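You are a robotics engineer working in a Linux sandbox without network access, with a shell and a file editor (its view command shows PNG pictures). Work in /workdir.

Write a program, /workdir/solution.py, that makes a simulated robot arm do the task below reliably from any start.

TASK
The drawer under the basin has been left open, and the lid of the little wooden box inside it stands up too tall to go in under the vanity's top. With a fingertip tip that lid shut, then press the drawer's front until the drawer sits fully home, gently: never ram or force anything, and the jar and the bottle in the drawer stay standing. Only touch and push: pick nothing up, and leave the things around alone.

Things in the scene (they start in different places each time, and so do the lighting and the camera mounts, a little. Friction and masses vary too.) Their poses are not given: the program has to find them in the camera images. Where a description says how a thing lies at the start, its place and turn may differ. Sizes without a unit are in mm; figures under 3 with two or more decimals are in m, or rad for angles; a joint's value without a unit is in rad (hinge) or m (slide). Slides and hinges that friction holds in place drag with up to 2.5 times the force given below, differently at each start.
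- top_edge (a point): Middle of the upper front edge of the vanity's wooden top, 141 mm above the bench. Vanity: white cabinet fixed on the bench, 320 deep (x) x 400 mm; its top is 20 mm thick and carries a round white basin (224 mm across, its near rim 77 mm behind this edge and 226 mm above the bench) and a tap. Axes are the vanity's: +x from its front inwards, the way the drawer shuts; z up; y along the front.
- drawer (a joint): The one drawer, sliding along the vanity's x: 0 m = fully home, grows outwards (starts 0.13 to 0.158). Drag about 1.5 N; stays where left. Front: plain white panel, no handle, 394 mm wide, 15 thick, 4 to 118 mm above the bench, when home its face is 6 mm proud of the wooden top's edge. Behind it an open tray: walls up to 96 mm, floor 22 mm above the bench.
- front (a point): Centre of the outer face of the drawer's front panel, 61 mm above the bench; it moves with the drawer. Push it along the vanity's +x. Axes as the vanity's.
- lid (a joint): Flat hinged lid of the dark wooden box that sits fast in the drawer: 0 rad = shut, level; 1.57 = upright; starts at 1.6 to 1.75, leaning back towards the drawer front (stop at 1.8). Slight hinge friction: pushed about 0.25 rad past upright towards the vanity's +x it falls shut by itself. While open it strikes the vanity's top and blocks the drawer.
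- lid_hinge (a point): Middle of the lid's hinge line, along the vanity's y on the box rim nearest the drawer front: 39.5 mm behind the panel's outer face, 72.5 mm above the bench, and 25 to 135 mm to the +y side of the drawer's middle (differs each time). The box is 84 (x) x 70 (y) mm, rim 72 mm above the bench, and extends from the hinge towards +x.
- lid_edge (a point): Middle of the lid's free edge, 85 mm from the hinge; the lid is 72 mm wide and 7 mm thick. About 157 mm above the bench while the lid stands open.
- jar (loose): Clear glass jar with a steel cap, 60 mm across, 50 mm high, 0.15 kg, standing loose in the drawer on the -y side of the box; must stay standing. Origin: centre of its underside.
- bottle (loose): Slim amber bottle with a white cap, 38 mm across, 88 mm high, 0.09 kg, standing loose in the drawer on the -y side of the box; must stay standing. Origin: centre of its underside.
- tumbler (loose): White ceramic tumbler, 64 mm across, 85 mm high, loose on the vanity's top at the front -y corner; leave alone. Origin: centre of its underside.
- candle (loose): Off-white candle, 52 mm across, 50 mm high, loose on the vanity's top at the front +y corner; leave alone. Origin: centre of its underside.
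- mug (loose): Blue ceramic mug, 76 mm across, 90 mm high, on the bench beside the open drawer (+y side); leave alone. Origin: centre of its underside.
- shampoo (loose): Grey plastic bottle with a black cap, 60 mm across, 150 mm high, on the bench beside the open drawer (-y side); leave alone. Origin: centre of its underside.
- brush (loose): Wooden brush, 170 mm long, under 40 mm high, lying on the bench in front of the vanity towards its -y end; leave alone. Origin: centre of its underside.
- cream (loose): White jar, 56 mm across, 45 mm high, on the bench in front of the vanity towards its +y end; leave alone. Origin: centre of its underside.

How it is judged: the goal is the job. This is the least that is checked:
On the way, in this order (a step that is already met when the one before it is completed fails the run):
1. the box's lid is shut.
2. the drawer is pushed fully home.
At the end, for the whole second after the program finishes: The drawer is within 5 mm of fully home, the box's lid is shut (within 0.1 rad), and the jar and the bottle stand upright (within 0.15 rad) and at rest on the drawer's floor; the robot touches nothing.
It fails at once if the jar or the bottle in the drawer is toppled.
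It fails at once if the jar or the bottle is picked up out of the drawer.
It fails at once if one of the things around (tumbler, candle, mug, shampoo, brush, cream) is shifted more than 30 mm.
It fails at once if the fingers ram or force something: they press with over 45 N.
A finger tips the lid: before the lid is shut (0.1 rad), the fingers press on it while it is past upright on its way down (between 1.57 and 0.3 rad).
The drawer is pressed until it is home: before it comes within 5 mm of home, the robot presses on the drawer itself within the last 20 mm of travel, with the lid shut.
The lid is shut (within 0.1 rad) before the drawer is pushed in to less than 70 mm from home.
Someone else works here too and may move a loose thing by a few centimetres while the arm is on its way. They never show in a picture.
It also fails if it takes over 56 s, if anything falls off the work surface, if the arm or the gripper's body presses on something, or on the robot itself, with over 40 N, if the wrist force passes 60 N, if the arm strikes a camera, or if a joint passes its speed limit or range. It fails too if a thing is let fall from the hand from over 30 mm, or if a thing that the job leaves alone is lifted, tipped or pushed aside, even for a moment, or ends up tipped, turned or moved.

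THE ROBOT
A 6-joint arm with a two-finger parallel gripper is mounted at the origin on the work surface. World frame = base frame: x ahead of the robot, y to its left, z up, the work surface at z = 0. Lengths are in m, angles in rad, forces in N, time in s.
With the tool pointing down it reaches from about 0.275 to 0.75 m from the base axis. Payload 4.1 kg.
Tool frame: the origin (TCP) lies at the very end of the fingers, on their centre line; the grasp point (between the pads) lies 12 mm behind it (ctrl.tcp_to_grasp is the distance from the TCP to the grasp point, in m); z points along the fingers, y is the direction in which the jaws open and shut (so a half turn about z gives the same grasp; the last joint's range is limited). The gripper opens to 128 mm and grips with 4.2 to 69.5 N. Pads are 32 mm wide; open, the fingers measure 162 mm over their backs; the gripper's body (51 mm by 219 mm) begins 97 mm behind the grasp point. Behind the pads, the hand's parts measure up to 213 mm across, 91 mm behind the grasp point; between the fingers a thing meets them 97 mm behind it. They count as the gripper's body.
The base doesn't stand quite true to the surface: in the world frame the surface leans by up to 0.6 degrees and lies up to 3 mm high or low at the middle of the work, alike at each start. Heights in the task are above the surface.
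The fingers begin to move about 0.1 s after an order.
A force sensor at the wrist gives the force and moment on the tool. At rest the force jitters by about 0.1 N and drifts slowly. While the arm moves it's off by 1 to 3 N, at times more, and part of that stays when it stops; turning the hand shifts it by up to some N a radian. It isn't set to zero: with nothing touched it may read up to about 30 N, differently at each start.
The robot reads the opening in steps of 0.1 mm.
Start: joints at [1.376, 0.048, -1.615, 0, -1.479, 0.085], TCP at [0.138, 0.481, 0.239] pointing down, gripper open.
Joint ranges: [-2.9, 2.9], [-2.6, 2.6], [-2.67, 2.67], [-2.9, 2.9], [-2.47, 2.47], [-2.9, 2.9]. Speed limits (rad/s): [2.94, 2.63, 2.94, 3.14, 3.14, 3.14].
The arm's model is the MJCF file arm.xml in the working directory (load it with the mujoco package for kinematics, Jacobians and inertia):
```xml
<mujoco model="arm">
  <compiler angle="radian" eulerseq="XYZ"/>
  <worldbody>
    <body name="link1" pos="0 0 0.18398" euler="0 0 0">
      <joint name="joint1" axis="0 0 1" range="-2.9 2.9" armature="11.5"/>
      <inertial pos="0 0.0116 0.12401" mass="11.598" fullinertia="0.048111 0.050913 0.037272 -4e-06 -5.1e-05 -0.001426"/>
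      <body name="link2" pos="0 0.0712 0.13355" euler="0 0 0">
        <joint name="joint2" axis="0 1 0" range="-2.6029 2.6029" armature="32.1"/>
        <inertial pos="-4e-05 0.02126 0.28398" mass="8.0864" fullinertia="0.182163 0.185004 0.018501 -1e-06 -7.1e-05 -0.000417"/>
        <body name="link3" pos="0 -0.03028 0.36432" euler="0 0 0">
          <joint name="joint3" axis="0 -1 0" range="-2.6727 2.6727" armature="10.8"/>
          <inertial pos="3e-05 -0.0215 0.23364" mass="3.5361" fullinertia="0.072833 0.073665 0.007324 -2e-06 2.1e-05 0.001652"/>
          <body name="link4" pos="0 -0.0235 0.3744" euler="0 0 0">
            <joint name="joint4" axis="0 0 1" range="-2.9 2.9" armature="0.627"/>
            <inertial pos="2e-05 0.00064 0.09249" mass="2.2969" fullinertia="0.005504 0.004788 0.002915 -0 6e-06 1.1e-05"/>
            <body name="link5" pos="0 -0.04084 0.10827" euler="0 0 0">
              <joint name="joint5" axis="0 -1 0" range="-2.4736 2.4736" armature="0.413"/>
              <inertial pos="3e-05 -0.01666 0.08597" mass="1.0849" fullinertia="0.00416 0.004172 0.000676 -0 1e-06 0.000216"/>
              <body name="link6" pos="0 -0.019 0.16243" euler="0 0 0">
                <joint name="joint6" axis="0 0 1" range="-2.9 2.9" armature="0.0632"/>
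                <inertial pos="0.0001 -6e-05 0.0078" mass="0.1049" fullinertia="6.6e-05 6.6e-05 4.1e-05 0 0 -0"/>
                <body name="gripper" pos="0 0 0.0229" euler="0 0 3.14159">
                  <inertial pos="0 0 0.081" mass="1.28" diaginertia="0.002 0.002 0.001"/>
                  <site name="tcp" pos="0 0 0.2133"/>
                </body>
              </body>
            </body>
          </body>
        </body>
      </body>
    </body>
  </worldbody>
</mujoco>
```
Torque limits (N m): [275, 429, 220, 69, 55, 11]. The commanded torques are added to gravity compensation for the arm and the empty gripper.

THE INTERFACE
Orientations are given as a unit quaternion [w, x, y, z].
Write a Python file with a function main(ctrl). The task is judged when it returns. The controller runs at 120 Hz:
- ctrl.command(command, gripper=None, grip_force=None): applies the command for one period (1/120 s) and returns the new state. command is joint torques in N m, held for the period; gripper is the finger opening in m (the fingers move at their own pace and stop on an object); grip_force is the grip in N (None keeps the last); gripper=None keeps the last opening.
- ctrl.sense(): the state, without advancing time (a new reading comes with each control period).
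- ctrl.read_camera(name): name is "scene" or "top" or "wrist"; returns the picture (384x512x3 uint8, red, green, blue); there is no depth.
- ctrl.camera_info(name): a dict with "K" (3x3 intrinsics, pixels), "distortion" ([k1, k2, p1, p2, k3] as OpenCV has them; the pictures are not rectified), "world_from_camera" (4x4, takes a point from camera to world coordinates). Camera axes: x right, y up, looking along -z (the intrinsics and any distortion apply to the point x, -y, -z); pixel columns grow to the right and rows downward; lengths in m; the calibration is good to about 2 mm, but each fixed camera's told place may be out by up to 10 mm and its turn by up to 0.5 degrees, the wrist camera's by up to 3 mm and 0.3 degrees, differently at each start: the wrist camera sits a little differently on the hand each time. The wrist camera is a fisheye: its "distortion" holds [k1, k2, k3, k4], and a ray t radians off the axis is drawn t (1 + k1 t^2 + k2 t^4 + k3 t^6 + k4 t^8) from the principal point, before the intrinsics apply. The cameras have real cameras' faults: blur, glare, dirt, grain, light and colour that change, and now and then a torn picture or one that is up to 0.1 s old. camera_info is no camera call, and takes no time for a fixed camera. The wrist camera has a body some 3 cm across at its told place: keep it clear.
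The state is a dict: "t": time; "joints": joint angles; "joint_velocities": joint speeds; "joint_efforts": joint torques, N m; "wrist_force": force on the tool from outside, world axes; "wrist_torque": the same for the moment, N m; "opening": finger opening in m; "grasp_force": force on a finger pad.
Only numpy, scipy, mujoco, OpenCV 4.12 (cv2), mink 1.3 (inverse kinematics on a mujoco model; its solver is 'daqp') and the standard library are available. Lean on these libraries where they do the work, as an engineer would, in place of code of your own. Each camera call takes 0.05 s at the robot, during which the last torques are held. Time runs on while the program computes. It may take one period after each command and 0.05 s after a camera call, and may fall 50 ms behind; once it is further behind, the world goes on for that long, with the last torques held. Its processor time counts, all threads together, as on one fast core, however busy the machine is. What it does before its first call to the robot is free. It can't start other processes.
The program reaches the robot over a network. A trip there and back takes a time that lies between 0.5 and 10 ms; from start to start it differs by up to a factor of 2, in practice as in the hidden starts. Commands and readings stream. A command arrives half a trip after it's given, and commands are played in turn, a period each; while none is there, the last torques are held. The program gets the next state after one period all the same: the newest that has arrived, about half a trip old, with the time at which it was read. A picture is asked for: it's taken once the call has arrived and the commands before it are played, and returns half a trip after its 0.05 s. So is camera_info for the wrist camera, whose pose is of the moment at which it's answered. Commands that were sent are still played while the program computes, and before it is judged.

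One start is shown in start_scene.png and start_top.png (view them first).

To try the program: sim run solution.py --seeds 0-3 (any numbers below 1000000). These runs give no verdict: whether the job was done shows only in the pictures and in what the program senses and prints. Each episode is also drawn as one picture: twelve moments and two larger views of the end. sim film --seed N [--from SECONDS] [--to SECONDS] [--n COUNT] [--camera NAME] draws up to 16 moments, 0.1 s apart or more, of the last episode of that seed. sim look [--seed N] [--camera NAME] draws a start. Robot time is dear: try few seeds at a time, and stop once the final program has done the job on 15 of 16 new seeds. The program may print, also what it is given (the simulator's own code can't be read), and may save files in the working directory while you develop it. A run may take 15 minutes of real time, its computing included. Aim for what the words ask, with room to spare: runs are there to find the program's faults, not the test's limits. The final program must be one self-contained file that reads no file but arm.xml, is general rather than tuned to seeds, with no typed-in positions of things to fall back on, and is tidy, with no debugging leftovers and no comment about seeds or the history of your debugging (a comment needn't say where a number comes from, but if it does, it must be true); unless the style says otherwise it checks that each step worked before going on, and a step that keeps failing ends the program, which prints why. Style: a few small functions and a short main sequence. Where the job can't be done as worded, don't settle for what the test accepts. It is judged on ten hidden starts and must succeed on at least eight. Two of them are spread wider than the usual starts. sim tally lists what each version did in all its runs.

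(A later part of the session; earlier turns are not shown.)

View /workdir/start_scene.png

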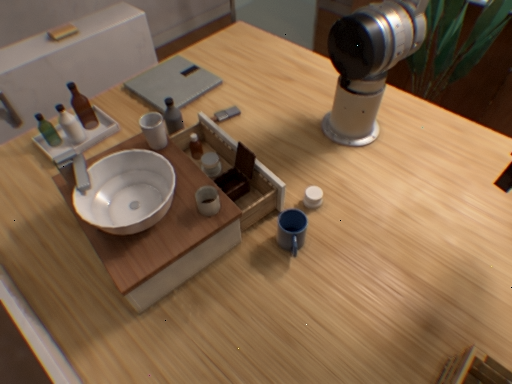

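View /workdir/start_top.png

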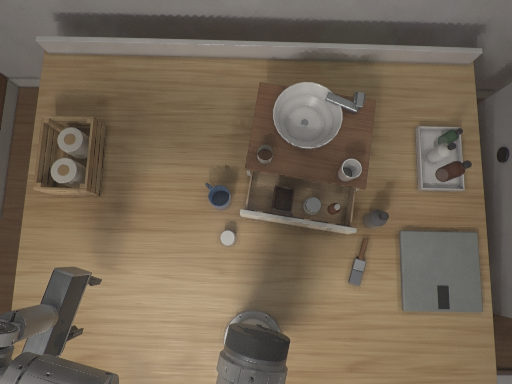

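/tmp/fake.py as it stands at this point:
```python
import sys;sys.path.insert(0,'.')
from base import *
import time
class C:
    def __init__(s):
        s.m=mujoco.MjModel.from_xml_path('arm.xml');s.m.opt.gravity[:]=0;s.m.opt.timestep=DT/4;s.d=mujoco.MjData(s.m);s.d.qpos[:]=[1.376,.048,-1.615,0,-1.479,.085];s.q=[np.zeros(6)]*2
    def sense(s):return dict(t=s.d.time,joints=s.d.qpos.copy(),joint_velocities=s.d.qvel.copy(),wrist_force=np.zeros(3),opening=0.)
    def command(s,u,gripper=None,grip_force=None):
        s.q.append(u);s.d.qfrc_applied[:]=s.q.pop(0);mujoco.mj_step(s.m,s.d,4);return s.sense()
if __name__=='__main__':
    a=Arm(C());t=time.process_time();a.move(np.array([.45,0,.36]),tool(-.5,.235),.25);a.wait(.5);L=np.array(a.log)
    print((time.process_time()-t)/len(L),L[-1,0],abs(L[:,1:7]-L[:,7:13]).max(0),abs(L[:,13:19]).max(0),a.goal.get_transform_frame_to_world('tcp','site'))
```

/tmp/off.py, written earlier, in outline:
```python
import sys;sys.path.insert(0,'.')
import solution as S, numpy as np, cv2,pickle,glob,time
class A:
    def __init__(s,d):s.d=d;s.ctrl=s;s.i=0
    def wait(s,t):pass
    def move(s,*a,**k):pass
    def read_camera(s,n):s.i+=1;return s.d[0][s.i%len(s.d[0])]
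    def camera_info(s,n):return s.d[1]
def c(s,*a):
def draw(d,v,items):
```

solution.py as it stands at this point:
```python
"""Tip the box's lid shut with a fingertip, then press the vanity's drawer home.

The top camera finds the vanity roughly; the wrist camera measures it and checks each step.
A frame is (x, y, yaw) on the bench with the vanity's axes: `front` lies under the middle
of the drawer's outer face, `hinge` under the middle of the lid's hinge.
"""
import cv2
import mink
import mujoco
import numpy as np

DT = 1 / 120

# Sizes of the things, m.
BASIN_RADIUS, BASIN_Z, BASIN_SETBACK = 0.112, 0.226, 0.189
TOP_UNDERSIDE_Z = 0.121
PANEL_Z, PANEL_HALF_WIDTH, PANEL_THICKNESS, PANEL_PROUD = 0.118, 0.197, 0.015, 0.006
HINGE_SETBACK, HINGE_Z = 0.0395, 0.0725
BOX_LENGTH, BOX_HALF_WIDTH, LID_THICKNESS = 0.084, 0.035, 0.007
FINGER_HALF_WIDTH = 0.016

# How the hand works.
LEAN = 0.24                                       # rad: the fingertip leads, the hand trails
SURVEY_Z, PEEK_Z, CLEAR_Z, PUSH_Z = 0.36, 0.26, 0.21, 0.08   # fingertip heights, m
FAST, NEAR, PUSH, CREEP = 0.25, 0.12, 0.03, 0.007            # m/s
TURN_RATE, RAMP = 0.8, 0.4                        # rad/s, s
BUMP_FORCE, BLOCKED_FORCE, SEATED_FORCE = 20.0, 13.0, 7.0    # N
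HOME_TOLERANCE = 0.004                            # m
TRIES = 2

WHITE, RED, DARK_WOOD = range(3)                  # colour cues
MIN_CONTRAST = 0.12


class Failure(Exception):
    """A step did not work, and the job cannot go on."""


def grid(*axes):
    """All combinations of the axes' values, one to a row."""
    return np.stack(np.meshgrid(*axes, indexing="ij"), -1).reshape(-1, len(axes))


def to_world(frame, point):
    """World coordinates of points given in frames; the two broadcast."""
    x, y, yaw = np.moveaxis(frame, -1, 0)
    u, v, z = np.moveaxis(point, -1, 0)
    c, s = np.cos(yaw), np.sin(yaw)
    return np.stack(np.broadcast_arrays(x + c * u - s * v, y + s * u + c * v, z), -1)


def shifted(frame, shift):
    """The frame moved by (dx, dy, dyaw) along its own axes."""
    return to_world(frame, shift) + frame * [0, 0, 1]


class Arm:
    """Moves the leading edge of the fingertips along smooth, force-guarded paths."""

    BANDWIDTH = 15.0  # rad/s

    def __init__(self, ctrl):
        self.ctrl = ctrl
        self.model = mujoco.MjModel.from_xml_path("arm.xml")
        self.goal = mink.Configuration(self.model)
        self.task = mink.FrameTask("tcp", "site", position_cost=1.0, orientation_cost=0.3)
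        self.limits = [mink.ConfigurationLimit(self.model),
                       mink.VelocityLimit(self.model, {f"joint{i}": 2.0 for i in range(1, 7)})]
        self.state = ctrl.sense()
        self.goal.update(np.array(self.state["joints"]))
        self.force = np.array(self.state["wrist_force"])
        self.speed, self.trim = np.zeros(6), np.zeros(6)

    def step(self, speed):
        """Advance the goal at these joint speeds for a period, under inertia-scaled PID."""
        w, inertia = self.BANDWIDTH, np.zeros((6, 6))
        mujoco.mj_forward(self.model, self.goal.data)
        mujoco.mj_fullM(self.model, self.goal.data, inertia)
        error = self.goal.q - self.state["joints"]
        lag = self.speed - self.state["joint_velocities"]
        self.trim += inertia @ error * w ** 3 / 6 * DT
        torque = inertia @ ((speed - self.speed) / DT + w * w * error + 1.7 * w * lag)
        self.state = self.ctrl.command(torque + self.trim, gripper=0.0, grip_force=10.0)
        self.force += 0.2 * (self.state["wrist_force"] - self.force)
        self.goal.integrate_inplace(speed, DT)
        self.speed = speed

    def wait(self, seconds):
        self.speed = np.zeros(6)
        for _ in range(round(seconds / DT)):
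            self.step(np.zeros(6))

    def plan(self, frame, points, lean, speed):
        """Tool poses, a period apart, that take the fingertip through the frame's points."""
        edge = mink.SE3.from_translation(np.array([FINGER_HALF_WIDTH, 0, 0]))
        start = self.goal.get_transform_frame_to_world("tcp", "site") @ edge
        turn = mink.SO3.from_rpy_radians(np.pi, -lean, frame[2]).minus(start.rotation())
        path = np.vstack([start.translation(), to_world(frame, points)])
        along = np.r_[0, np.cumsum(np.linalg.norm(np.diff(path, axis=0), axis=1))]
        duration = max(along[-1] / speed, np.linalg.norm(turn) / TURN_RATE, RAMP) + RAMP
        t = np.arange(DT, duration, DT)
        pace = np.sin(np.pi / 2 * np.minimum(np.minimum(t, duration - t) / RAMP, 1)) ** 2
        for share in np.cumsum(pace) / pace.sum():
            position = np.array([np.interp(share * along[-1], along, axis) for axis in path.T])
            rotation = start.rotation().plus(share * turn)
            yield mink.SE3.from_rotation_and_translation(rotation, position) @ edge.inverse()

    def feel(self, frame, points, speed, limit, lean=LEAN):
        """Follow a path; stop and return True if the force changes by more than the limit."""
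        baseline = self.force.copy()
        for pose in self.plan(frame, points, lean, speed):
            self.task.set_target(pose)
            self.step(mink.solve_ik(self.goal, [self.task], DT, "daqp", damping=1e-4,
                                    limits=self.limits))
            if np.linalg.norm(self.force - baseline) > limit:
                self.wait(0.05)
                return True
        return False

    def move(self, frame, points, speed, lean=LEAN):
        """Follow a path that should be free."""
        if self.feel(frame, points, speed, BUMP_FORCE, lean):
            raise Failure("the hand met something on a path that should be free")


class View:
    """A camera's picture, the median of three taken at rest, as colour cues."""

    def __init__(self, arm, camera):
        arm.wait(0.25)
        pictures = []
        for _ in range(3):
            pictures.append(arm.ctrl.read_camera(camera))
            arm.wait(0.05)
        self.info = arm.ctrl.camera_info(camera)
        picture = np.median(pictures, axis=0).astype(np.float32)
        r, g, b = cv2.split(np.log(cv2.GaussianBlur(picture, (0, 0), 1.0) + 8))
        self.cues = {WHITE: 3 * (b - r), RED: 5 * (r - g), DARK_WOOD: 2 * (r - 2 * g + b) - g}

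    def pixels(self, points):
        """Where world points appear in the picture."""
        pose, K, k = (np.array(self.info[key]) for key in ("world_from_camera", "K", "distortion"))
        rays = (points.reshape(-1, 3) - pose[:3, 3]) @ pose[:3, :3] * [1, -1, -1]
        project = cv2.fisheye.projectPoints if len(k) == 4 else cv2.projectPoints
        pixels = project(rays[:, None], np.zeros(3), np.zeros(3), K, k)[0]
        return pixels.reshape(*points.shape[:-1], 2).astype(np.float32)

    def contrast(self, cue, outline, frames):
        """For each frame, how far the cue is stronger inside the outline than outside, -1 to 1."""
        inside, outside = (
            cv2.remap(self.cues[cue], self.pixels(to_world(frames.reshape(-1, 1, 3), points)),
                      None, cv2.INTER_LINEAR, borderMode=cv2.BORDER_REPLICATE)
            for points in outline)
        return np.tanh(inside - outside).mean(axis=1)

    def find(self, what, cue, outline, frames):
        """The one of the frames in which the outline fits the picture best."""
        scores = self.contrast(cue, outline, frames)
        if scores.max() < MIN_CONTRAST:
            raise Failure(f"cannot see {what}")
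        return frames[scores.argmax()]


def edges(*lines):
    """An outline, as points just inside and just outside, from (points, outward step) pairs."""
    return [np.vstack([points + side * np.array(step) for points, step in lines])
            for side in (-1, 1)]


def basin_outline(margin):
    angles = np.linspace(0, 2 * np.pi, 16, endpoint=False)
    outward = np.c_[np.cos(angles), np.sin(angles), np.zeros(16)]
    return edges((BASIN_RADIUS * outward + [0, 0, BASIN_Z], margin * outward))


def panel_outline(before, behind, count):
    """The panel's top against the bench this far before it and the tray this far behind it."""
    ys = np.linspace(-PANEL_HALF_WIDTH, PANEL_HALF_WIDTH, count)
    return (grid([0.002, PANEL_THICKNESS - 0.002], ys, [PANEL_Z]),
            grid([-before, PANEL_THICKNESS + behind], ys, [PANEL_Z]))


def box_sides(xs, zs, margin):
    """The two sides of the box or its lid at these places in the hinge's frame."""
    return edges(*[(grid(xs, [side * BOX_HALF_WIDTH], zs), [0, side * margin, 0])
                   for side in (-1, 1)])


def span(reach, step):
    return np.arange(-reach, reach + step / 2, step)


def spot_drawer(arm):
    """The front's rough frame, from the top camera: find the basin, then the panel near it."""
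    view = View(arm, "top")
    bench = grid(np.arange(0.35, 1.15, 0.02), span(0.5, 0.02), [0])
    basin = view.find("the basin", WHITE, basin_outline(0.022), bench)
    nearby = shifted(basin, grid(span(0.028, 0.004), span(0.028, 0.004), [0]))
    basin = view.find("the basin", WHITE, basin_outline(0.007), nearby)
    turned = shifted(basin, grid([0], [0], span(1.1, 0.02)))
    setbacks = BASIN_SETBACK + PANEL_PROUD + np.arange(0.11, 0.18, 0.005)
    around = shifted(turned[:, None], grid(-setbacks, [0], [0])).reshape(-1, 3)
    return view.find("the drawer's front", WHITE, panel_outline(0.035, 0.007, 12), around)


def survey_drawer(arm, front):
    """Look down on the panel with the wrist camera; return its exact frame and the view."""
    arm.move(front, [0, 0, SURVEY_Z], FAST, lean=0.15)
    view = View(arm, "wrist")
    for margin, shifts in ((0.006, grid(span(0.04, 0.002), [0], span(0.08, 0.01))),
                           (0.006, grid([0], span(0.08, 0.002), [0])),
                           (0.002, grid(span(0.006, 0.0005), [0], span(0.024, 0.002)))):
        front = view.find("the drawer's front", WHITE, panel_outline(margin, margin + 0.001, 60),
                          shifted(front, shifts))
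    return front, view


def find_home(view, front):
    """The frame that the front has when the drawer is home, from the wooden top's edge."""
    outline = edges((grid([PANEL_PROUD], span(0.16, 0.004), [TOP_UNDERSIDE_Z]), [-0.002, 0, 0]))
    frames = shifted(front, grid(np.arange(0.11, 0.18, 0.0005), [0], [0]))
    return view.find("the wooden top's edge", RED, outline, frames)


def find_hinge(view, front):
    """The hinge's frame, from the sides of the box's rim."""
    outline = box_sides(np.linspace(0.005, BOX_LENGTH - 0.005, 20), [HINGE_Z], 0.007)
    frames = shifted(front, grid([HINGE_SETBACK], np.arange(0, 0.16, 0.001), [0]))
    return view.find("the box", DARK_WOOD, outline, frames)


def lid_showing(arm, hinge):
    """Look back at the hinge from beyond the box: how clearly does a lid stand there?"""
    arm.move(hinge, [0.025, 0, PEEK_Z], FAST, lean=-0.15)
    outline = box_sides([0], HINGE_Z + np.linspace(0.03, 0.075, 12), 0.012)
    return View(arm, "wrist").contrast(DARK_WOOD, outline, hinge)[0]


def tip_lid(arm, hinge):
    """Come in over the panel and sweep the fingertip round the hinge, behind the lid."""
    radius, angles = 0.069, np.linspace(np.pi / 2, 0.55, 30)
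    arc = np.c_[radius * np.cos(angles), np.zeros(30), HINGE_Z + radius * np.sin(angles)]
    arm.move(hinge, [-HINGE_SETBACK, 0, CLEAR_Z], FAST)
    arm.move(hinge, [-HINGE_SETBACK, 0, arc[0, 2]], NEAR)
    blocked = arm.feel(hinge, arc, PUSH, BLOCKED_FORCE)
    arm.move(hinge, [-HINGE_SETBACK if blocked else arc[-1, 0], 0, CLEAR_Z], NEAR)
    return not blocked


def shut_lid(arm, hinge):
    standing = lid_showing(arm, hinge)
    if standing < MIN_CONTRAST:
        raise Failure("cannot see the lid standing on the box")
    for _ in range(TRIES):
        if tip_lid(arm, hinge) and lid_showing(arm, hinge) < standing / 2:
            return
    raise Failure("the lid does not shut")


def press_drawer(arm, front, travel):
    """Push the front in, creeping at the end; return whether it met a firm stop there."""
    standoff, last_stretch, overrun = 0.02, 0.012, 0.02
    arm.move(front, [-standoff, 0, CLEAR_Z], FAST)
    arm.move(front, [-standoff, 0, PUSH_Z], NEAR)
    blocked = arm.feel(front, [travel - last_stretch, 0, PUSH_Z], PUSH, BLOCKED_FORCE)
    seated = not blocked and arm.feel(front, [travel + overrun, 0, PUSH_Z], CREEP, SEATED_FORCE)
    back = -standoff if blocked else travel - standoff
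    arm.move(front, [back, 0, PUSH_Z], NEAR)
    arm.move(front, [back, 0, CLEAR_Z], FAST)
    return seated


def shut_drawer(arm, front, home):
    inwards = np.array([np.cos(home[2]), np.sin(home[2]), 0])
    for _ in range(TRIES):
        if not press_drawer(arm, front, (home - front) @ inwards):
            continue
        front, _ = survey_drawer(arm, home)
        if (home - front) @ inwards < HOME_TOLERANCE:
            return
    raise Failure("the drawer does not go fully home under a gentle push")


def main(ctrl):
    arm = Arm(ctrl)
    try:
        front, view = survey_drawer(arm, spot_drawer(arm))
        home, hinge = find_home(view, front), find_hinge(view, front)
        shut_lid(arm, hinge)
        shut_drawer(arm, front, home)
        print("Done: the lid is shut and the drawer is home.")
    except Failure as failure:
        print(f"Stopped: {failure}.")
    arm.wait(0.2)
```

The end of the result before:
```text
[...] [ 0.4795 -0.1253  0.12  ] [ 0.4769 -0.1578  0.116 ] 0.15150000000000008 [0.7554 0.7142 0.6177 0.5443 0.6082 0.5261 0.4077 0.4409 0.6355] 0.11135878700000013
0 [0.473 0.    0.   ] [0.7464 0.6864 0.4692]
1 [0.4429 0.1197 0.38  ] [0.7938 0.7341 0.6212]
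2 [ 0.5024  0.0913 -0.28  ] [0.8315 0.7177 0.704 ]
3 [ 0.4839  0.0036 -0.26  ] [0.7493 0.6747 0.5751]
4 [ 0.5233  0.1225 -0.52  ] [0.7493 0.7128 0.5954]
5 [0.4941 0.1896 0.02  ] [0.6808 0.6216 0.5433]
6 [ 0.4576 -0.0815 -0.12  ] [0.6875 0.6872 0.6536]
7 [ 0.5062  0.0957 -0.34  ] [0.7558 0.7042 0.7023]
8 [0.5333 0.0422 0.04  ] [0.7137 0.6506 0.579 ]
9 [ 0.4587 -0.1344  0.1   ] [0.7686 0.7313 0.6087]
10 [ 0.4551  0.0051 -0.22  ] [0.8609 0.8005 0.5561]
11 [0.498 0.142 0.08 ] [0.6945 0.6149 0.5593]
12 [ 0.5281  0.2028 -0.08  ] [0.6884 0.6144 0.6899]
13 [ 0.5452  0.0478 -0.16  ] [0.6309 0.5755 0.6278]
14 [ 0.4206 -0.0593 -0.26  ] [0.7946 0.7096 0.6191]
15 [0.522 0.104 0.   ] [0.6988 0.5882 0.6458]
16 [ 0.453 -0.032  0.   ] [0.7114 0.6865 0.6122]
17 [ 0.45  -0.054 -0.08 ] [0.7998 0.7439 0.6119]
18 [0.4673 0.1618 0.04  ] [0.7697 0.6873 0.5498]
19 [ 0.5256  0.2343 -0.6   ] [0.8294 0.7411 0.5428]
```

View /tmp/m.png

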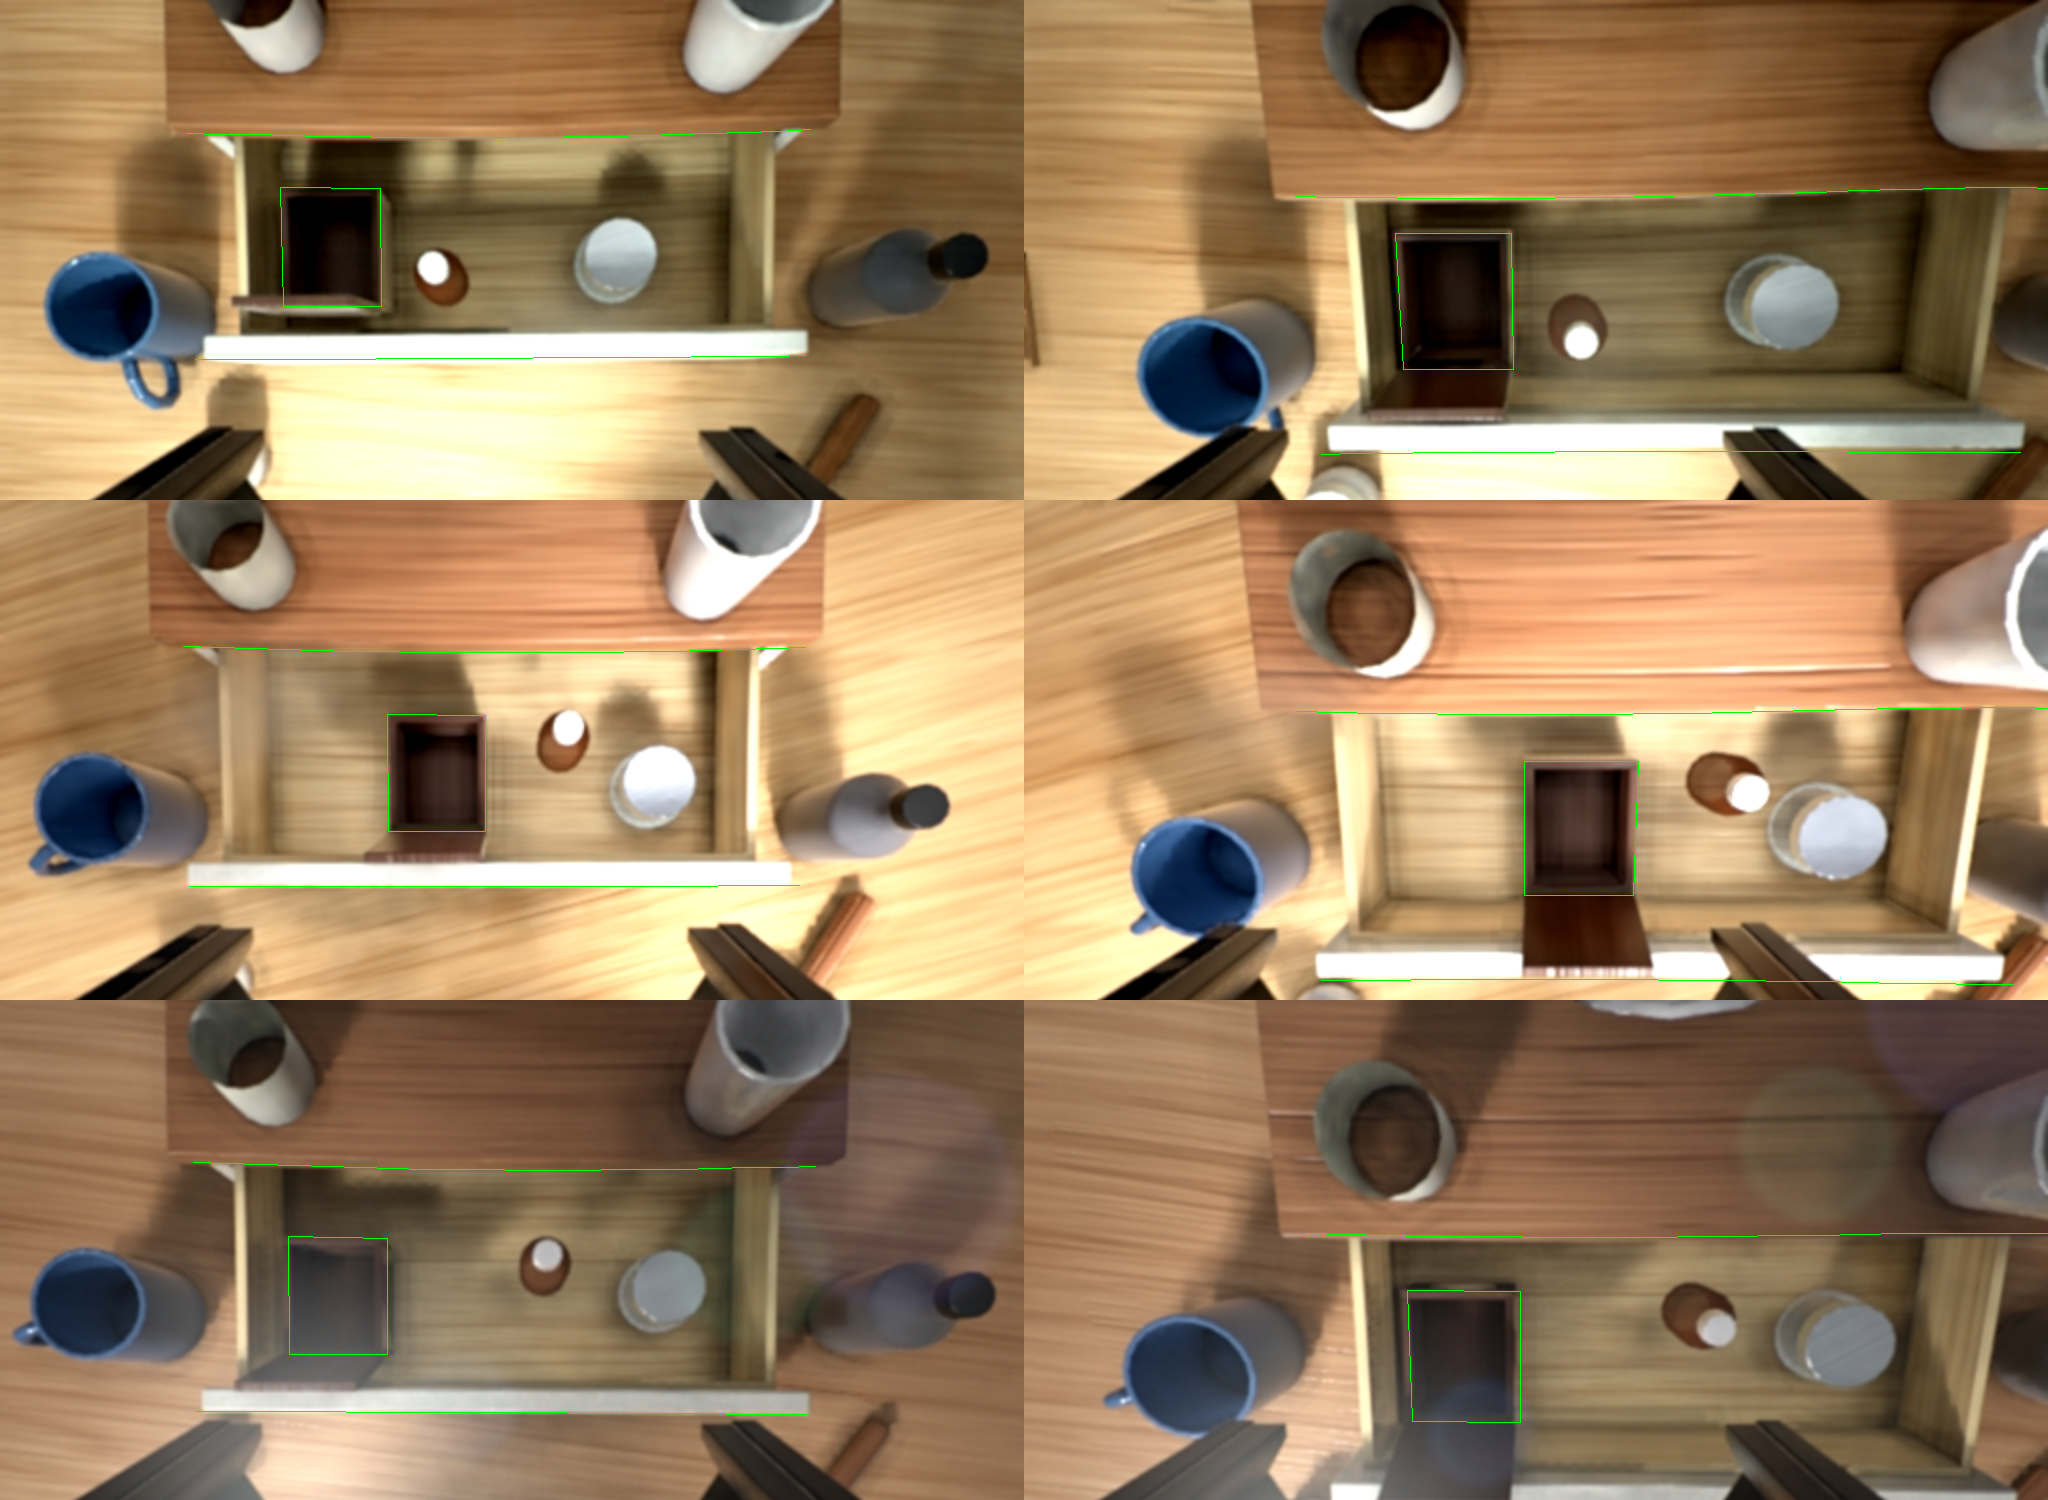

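```bash
cd /workdir; cat > /tmp/wrap.py <<'E'

import pickle,time
_main=main
def main(ctrl):
    np.set_printoptions(precision=3,suppress=True,linewidth=200)
    L=[];V=[];P=[];SC=[];F=[]
    class C:
        sense=staticmethod(ctrl.sense);command=staticmethod(ctrl.command)
        def read_camera(s,n):P.append(ctrl.read_camera(n));return P[-1]
        def camera_info(s,n):V.append((P[-3:],ctrl.camera_info(n)));return V[-1][1]
    st,co,fe=Arm.step,View.contrast,Arm.feel
    def step(s,v):st(s,v);L.append(np.r_[s.state['t'],s.goal.q,s.state['joints'],s.force])
    def con(s,*a):r=co(s,*a);SC.append(r.max());return r
    def feel(s,fr,*a,**k):r=fe(s,fr,*a,**k);F.append((round(s.state['t'],1),r,fr));return r
    Arm.step,View.contrast,Arm.feel=step,con,feel
    _main(C());print(np.array(SC));print([f[:2] for f in F])
    f=f'data/r_{int(time.time()*1000)}.pkl';print(f);pickle.dump(dict(L=np.array(L),V=V,F=F),open(f,'wb'))
E
cat > /tmp/reach.py <<'E'
import sys;sys.path[:0]=['.','/tmp']
from fake import C
import solution as S,numpy as np,time
np.set_printoptions(precision=3,suppress=True,linewidth=200)
class V:
    n=0
    def __init__(s,a,c):a.wait(.6)
    def find(s,w,c,o,f):return f[len(f)//2]
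    def contrast(s,*a):V.n+=1;return [V.n%2]
S.View=V;st=S.Arm.step
for x,y,yaw in ((.47,0,0),(.34,-.1,-.3),(.34,0,.5),(.57,.22,-.6),(.57,.22,.3),(.56,-.2,.7),(.45,-.25,-.7)):
    a=S.Arm(C());L=[]
    def step(s,v):
        st(s,v);L.append(np.r_[s.state['joints'],abs(s.state['joint_velocities']).max(),np.linalg.norm(s.task.compute_error(s.goal)[:3]),s.goal.data.xpos[5]])
    S.Arm.step=step;f=np.array([x,y,yaw]);t=time.process_time()
    S.survey_drawer(a,f);S.shut_lid(a,S.shifted(f,[.0395,.135,0]));S.press_drawer(a,f,.158);S.survey_drawer(a,S.shifted(f,[.158,0,0]));L=np.array(L)
    print(f,round(a.state['t'],1),L[:,:6].min(0),L[:,:8].max(0),np.linalg.norm(L[:,8:]-[.88,.38,.83],axis=1).min().round(2),round((time.process_time()-t)/len(L),5))
E
python /tmp/reach.py
```

```text
[0.47 0.   0.  ] 30.5 [ 0.077 -0.4   -2.291 -0.125 -1.702  0.076] [ 1.376  0.306 -1.205  0.045 -0.859  0.522  1.538  0.   ] 0.42 0.00014
[ 0.34 -0.1  -0.3 ] 30.7 [-0.191 -0.805 -2.578 -0.162 -1.729  0.085] [ 1.376  0.048 -1.539  0.056 -0.859  0.721  1.3    0.   ] 0.57 0.00014
[0.34 0.   0.5 ] 30.3 [-0.091 -0.954 -2.534 -0.02  -1.709 -0.643] [ 1.376  0.048 -1.586  0.148 -0.89   0.123  1.526  0.   ] 0.58 0.00014
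[ 0.57  0.22 -0.6 ] 30.5 [ 0.329 -0.052 -1.735 -0.263 -2.085  0.085] [ 1.376  1.185  0.062  0.145 -1.038  1.365  2.987  0.014] 0.25 0.00014
[0.57 0.22 0.3 ] 30.2 [ 0.421 -0.075 -1.91  -0.114 -1.901  0.085] [ 1.376  0.808 -0.541  0.047 -0.866  0.468  2.142  0.002] 0.28 0.00014
[ 0.56 -0.2   0.7 ] 31.4 [-0.478 -0.41  -1.969 -0.093 -1.72  -1.286] [ 1.376  0.513 -0.84   0.251 -1.041  0.085  0.995  0.   ] 0.54 0.00014
[ 0.45 -0.25 -0.7 ] 31.4 [-0.463 -0.593 -2.175 -0.163 -1.753  0.085] [ 1.376  0.494 -1.031  0.063 -0.863  0.696  1.68   0.   ] 0.64 0.00014
```

```bash
cd /workdir; python - <<'E'
s=open('solution.py').read()
s=s.replace("SURVEY_Z, PEEK_Z, CLEAR_Z, PUSH_Z = 0.36, 0.26, 0.21, 0.08   #","SURVEY_Z, CLEAR_Z, PUSH_Z = 0.33, 0.20, 0.08      #")
s=s.replace("[0.025, 0, PEEK_Z], FAST, lean=-0.15","[0.015, 0, CLEAR_Z], FAST, lean=-0.08")
s=s.replace("0.25, 0.12, 0.03, 0.007            #","0.2, 0.1, 0.03, 0.007   #").replace("TURN_RATE, RAMP = 0.8, 0.4","TURN_RATE, RAMP = 0.6, 0.4")
open('solution.py','w').write(s)
E
python /tmp/reach.py; cat solution.py /tmp/wrap.py > dev.py; sim run dev.py --seeds 0-2
```

```text
[0.47 0.   0.  ] 31.9 [ 0.077 -0.405 -2.291 -0.125 -1.556  0.077] [ 1.376  0.275 -1.28   0.025 -0.859  0.522  1.004  0.   ] 0.47 0.00014
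[ 0.34 -0.1  -0.3 ] 32.1 [-0.191 -0.805 -2.578 -0.162 -1.691  0.085] [ 1.376  0.048 -1.61   0.032 -0.859  0.721  0.986  0.   ] 0.61 0.00013
[0.34 0.   0.5 ] 31.6 [-0.091 -0.955 -2.534 -0.02  -1.66  -0.643] [ 1.376  0.048 -1.615  0.148 -0.89   0.123  1.232  0.   ] 0.58 0.00013
[ 0.57  0.22 -0.6 ] 32.0 [ 0.329 -0.051 -1.735 -0.263 -1.721  0.085] [ 1.376  0.881 -0.579  0.07  -1.038  1.365  1.566  0.   ] 0.3 0.00013
[0.57 0.22 0.3 ] 31.5 [ 0.421 -0.075 -1.91  -0.114 -1.664  0.085] [ 1.376  0.661 -0.667  0.025 -0.866  0.468  1.357  0.   ] 0.29 0.00013
[ 0.56 -0.2   0.7 ] 33.0 [-0.478 -0.413 -1.969 -0.053 -1.649 -1.286] [ 1.376  0.513 -0.932  0.251 -1.041  0.085  0.729  0.   ] 0.58 0.00013
[ 0.45 -0.25 -0.7 ] 32.9 [-0.463 -0.6   -2.175 -0.163 -1.633  0.085] [ 1.376  0.395 -1.131  0.035 -0.863  0.696  1.08   0.   ] 0.65 0.00013
seed 0: ran (40.58 s, 0.17 s of it while the program computed)
  peaks (forces smoothed over 0.04 s; joint_speed as a share of its limit): {'wrist_N': 9.46, 'joint_speed': 0.35}
  printed:
    Stopped: the drawer does not go fully home under a gentle push.
    [0.747 0.688 0.47  0.802 0.851 0.773 0.555 0.837 0.947 0.048 0.478 0.479 0.416 0.479 0.479 0.414]
    [(4.0, False), (5.9, False), (7.4, False), (8.3, False), (12.4, False), (13.7, False), (14.6, False), (16.3, False), (17.9, False), (23.7, False), (26.1, True), (26.9, False), (27.9, False), (28.9, False), (30.6, False), (32.2, False), (33.2, False), (35.7, True), (36.5, False), (37.5, False), (38.5, False)]
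    data/r_1799216702528.pkl
seed 1: ran (5.59 s, 0.12 s of it while the program computed)
  peaks (forces smoothed over 0.04 s; joint_speed as a share of its limit): {'wrist_N': 1.05, 'joint_speed': 0.17}
  printed:
    Stopped: cannot see the wooden top's edge.
    [0.813 0.768 0.592 0.394 0.416 0.439 0.   ]
    [(3.5, False)]
    data/r_1799216672999.pkl
seed 2: ran (39.96 s, 0.18 s of it while the program computed)
  peaks (forces smoothed over 0.04 s; joint_speed as a share of its limit): {'wrist_N': 9.34, 'joint_speed': 0.39}
  printed:
    Stopped: the drawer does not go fully home under a gentle push.
    [0.814 0.767 0.665 0.708 0.816 0.733 0.571 0.737 0.723 0.135 0.405 0.409 0.394 0.404 0.407 0.393]
    [(3.7, False), (5.5, False), (7.0, False), (7.9, False), (12.0, False), (13.3, False), (14.2, False), (15.8, False), (17.4, False), (23.0, False), (25.4, True), (26.2, False), (27.2, False), (28.3, False), (29.9, False), (31.5, False), (32.5, False), (35.0, True), (35.9, False), (36.8, False), (37.9, False)]
    data/r_1799216701883.pkl
seed 0 drawn, picture: /workdir/pics/film_8_0.png
seed 1 drawn, picture: /workdir/pics/film_8_1.png
seed 2 drawn, picture: /workdir/pics/film_8_2.png
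3 run
```

```bash
cd /workdir; cat > /tmp/e.py <<'E'
import sys;sys.path[:0]=['.','/tmp']
from off import *
import mujoco
m=mujoco.MjModel.from_xml_path('arm.xml');d=mujoco.MjData(m)
def fk(q):d.qpos[:]=q;mujoco.mj_kinematics(m,d);return d.site_xpos[0]+d.site_xmat[0].reshape(3,3)[:,0]*.016
o=[]
for f in sorted(glob.glob('data/r_*'))[int(sys.argv[1]):]:
    D=pickle.load(open(f,'rb'));V=D['V'];SC.clear()
    f0=S.spot_drawer(A(V[0]));fr,v=S.survey_drawer(A(V[1]),f0);it=[(fr,line(0,.118))]
    try:
        h=S.find_home(v,fr);g=S.find_hinge(v,fr);it+=[(h,line(.006,.121)),(g,BOX)]
        u=np.array([np.cos(h[2]),np.sin(h[2]),0]);L=D['L'];P=np.array([fk(q) for q in L[:,7:13]]);k=P[:,2]<.09
        f2,_=S.survey_drawer(A(V[-1]),h);print(f,'travel',(h-fr)@u,'seen gap',(h-f2)@u,'touch',((P[k]-h)@u).max())
    except Exception as e:print(e)
    r=[draw(x,S.View(A(x),''),it)[:600,100:924] for x in V[1:5]];r+=[r[0]*0]*(4-len(r));o.append(np.hstack(r))
cv2.imwrite('/tmp/m.png',cv2.resize(np.vstack(o),None,fx=.62,fy=.62,interpolation=cv2.INTER_AREA))
E
python /tmp/e.py 0
```

View /tmp/m.png

View /workdir/pics/film_8_0.png

```text
cannot see the wooden top's edge
data/r_1799216701883.pkl travel 0.14649999999999996 seen gap 0.009499999999999953 touch 0.002156649669275914
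data/r_1799216702528.pkl travel 0.15400000000000003 seen gap 0.010499999999999962 touch 0.0008339160732956576
```

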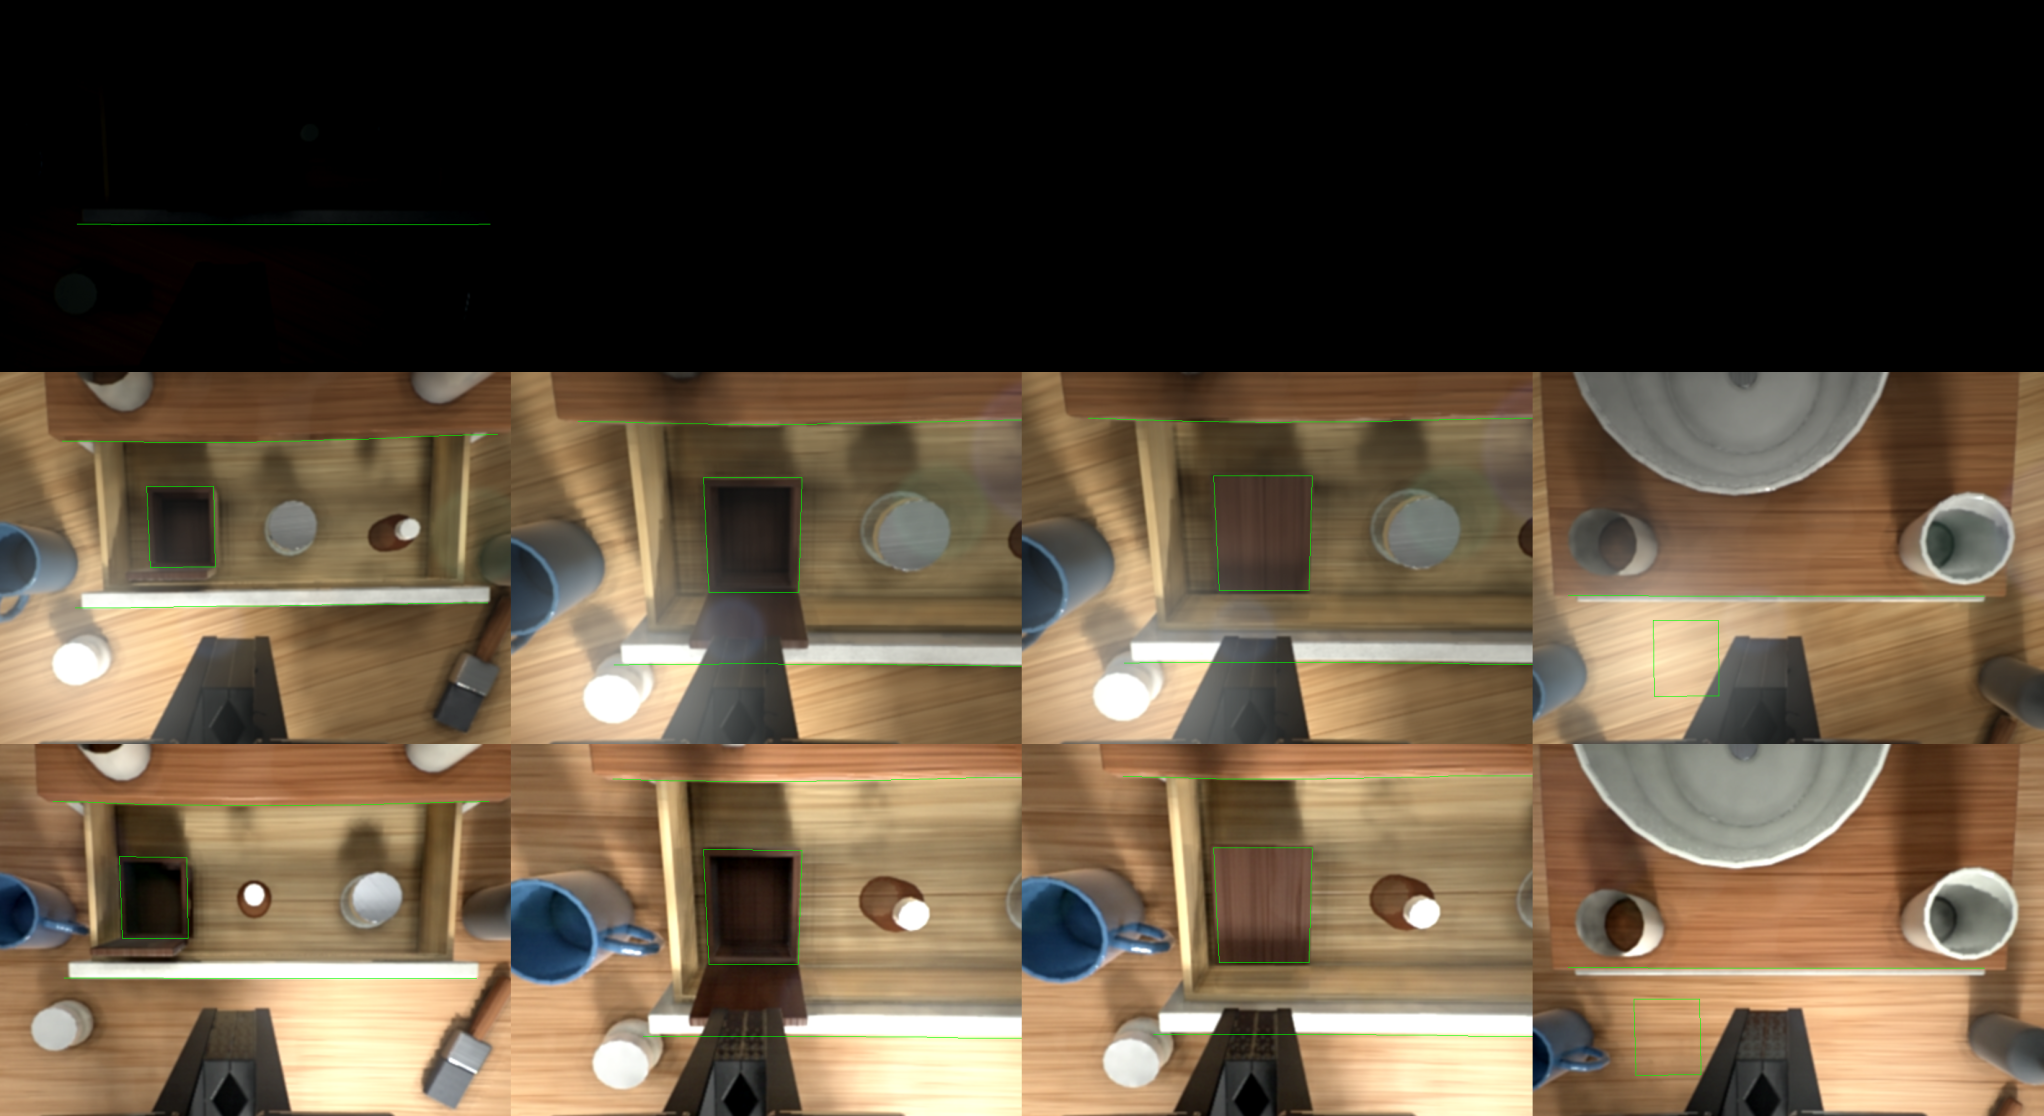

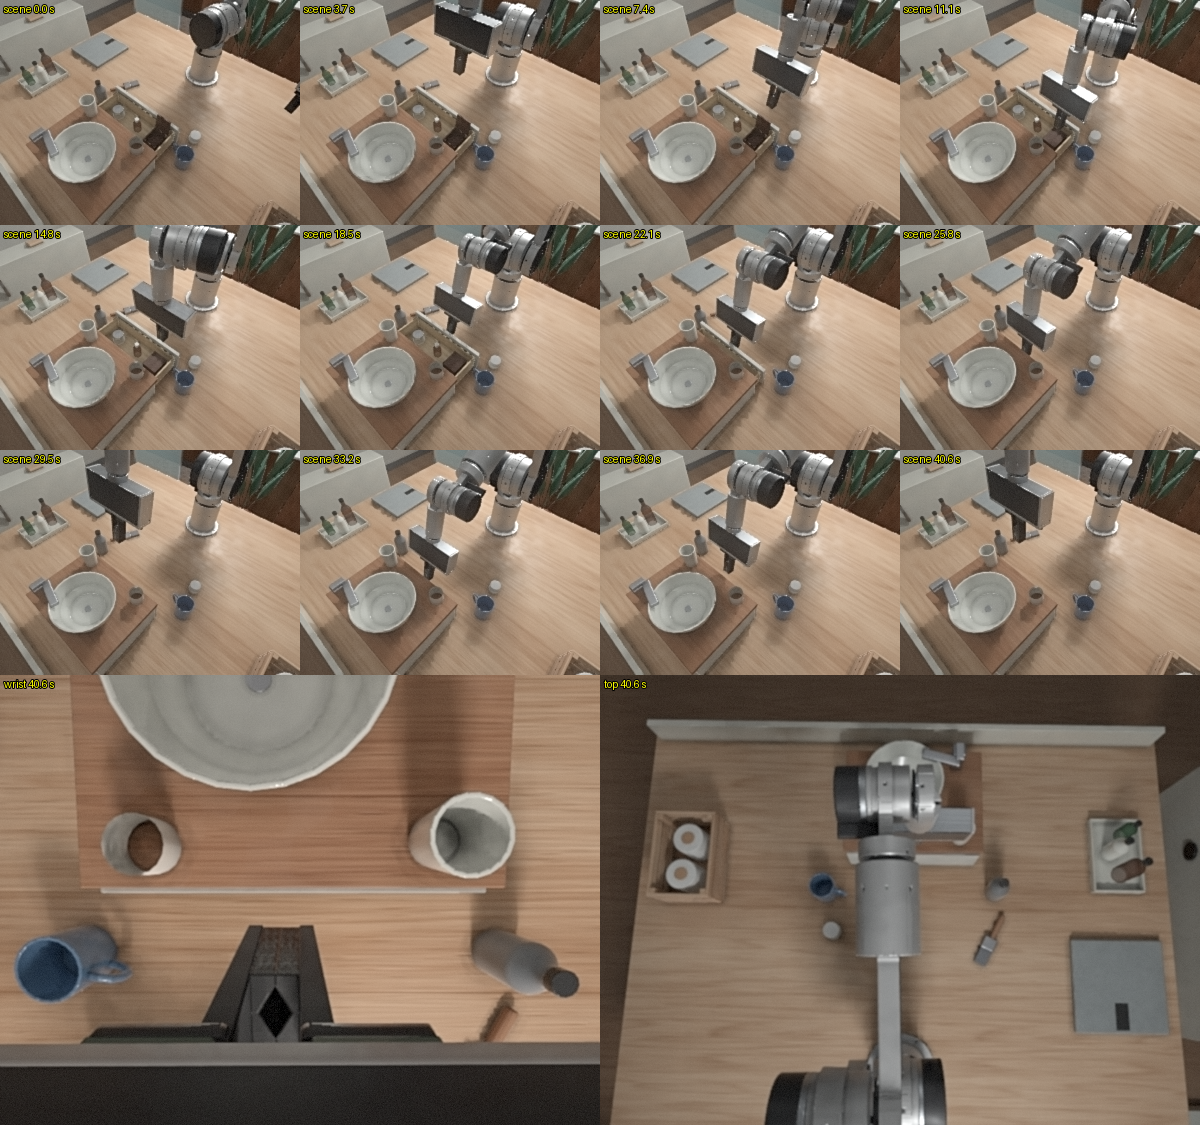

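```bash
cd /workdir; python - <<'E'
import pickle,glob,numpy as np
for f in sorted(glob.glob('data/r_*')):
    D=pickle.load(open(f,'rb'));print([[round(p.mean(),1) for p in v[0]] for v in D['V']].__repr__().replace('np.float64',''))
for f in sorted(glob.glob('data/g_*')):print(pickle.load(open(f,'rb'))['wrist'][0][0].mean())
E
sim film --seed 1 --camera wrist --n 12
```

View /workdir/pics/film_8_1.png

```text
[[(116.5), (116.6), (116.5)], [(0.3), (0.3), (0.3)]]
[[(93.8), (94.5), (95.0)], [(95.1), (95.0), (95.0)], [(91.6), (91.7), (91.7)], [(88.7), (88.7), (88.7)], [(92.7), (92.7), (92.7)], [(92.7), (92.7), (92.7)]]
[[(102.6), (102.9), (102.8)], [(107.7), (107.6), (107.6)], [(119.3), (119.3), (119.3)], [(113.5), (113.4), (113.5)], [(103.1), (103.0), (103.0)], [(103.0), (103.0), (103.1)]]
0.0009833441840277778
89.68177286783855
picture: /workdir/pics/part_0_1.png
```

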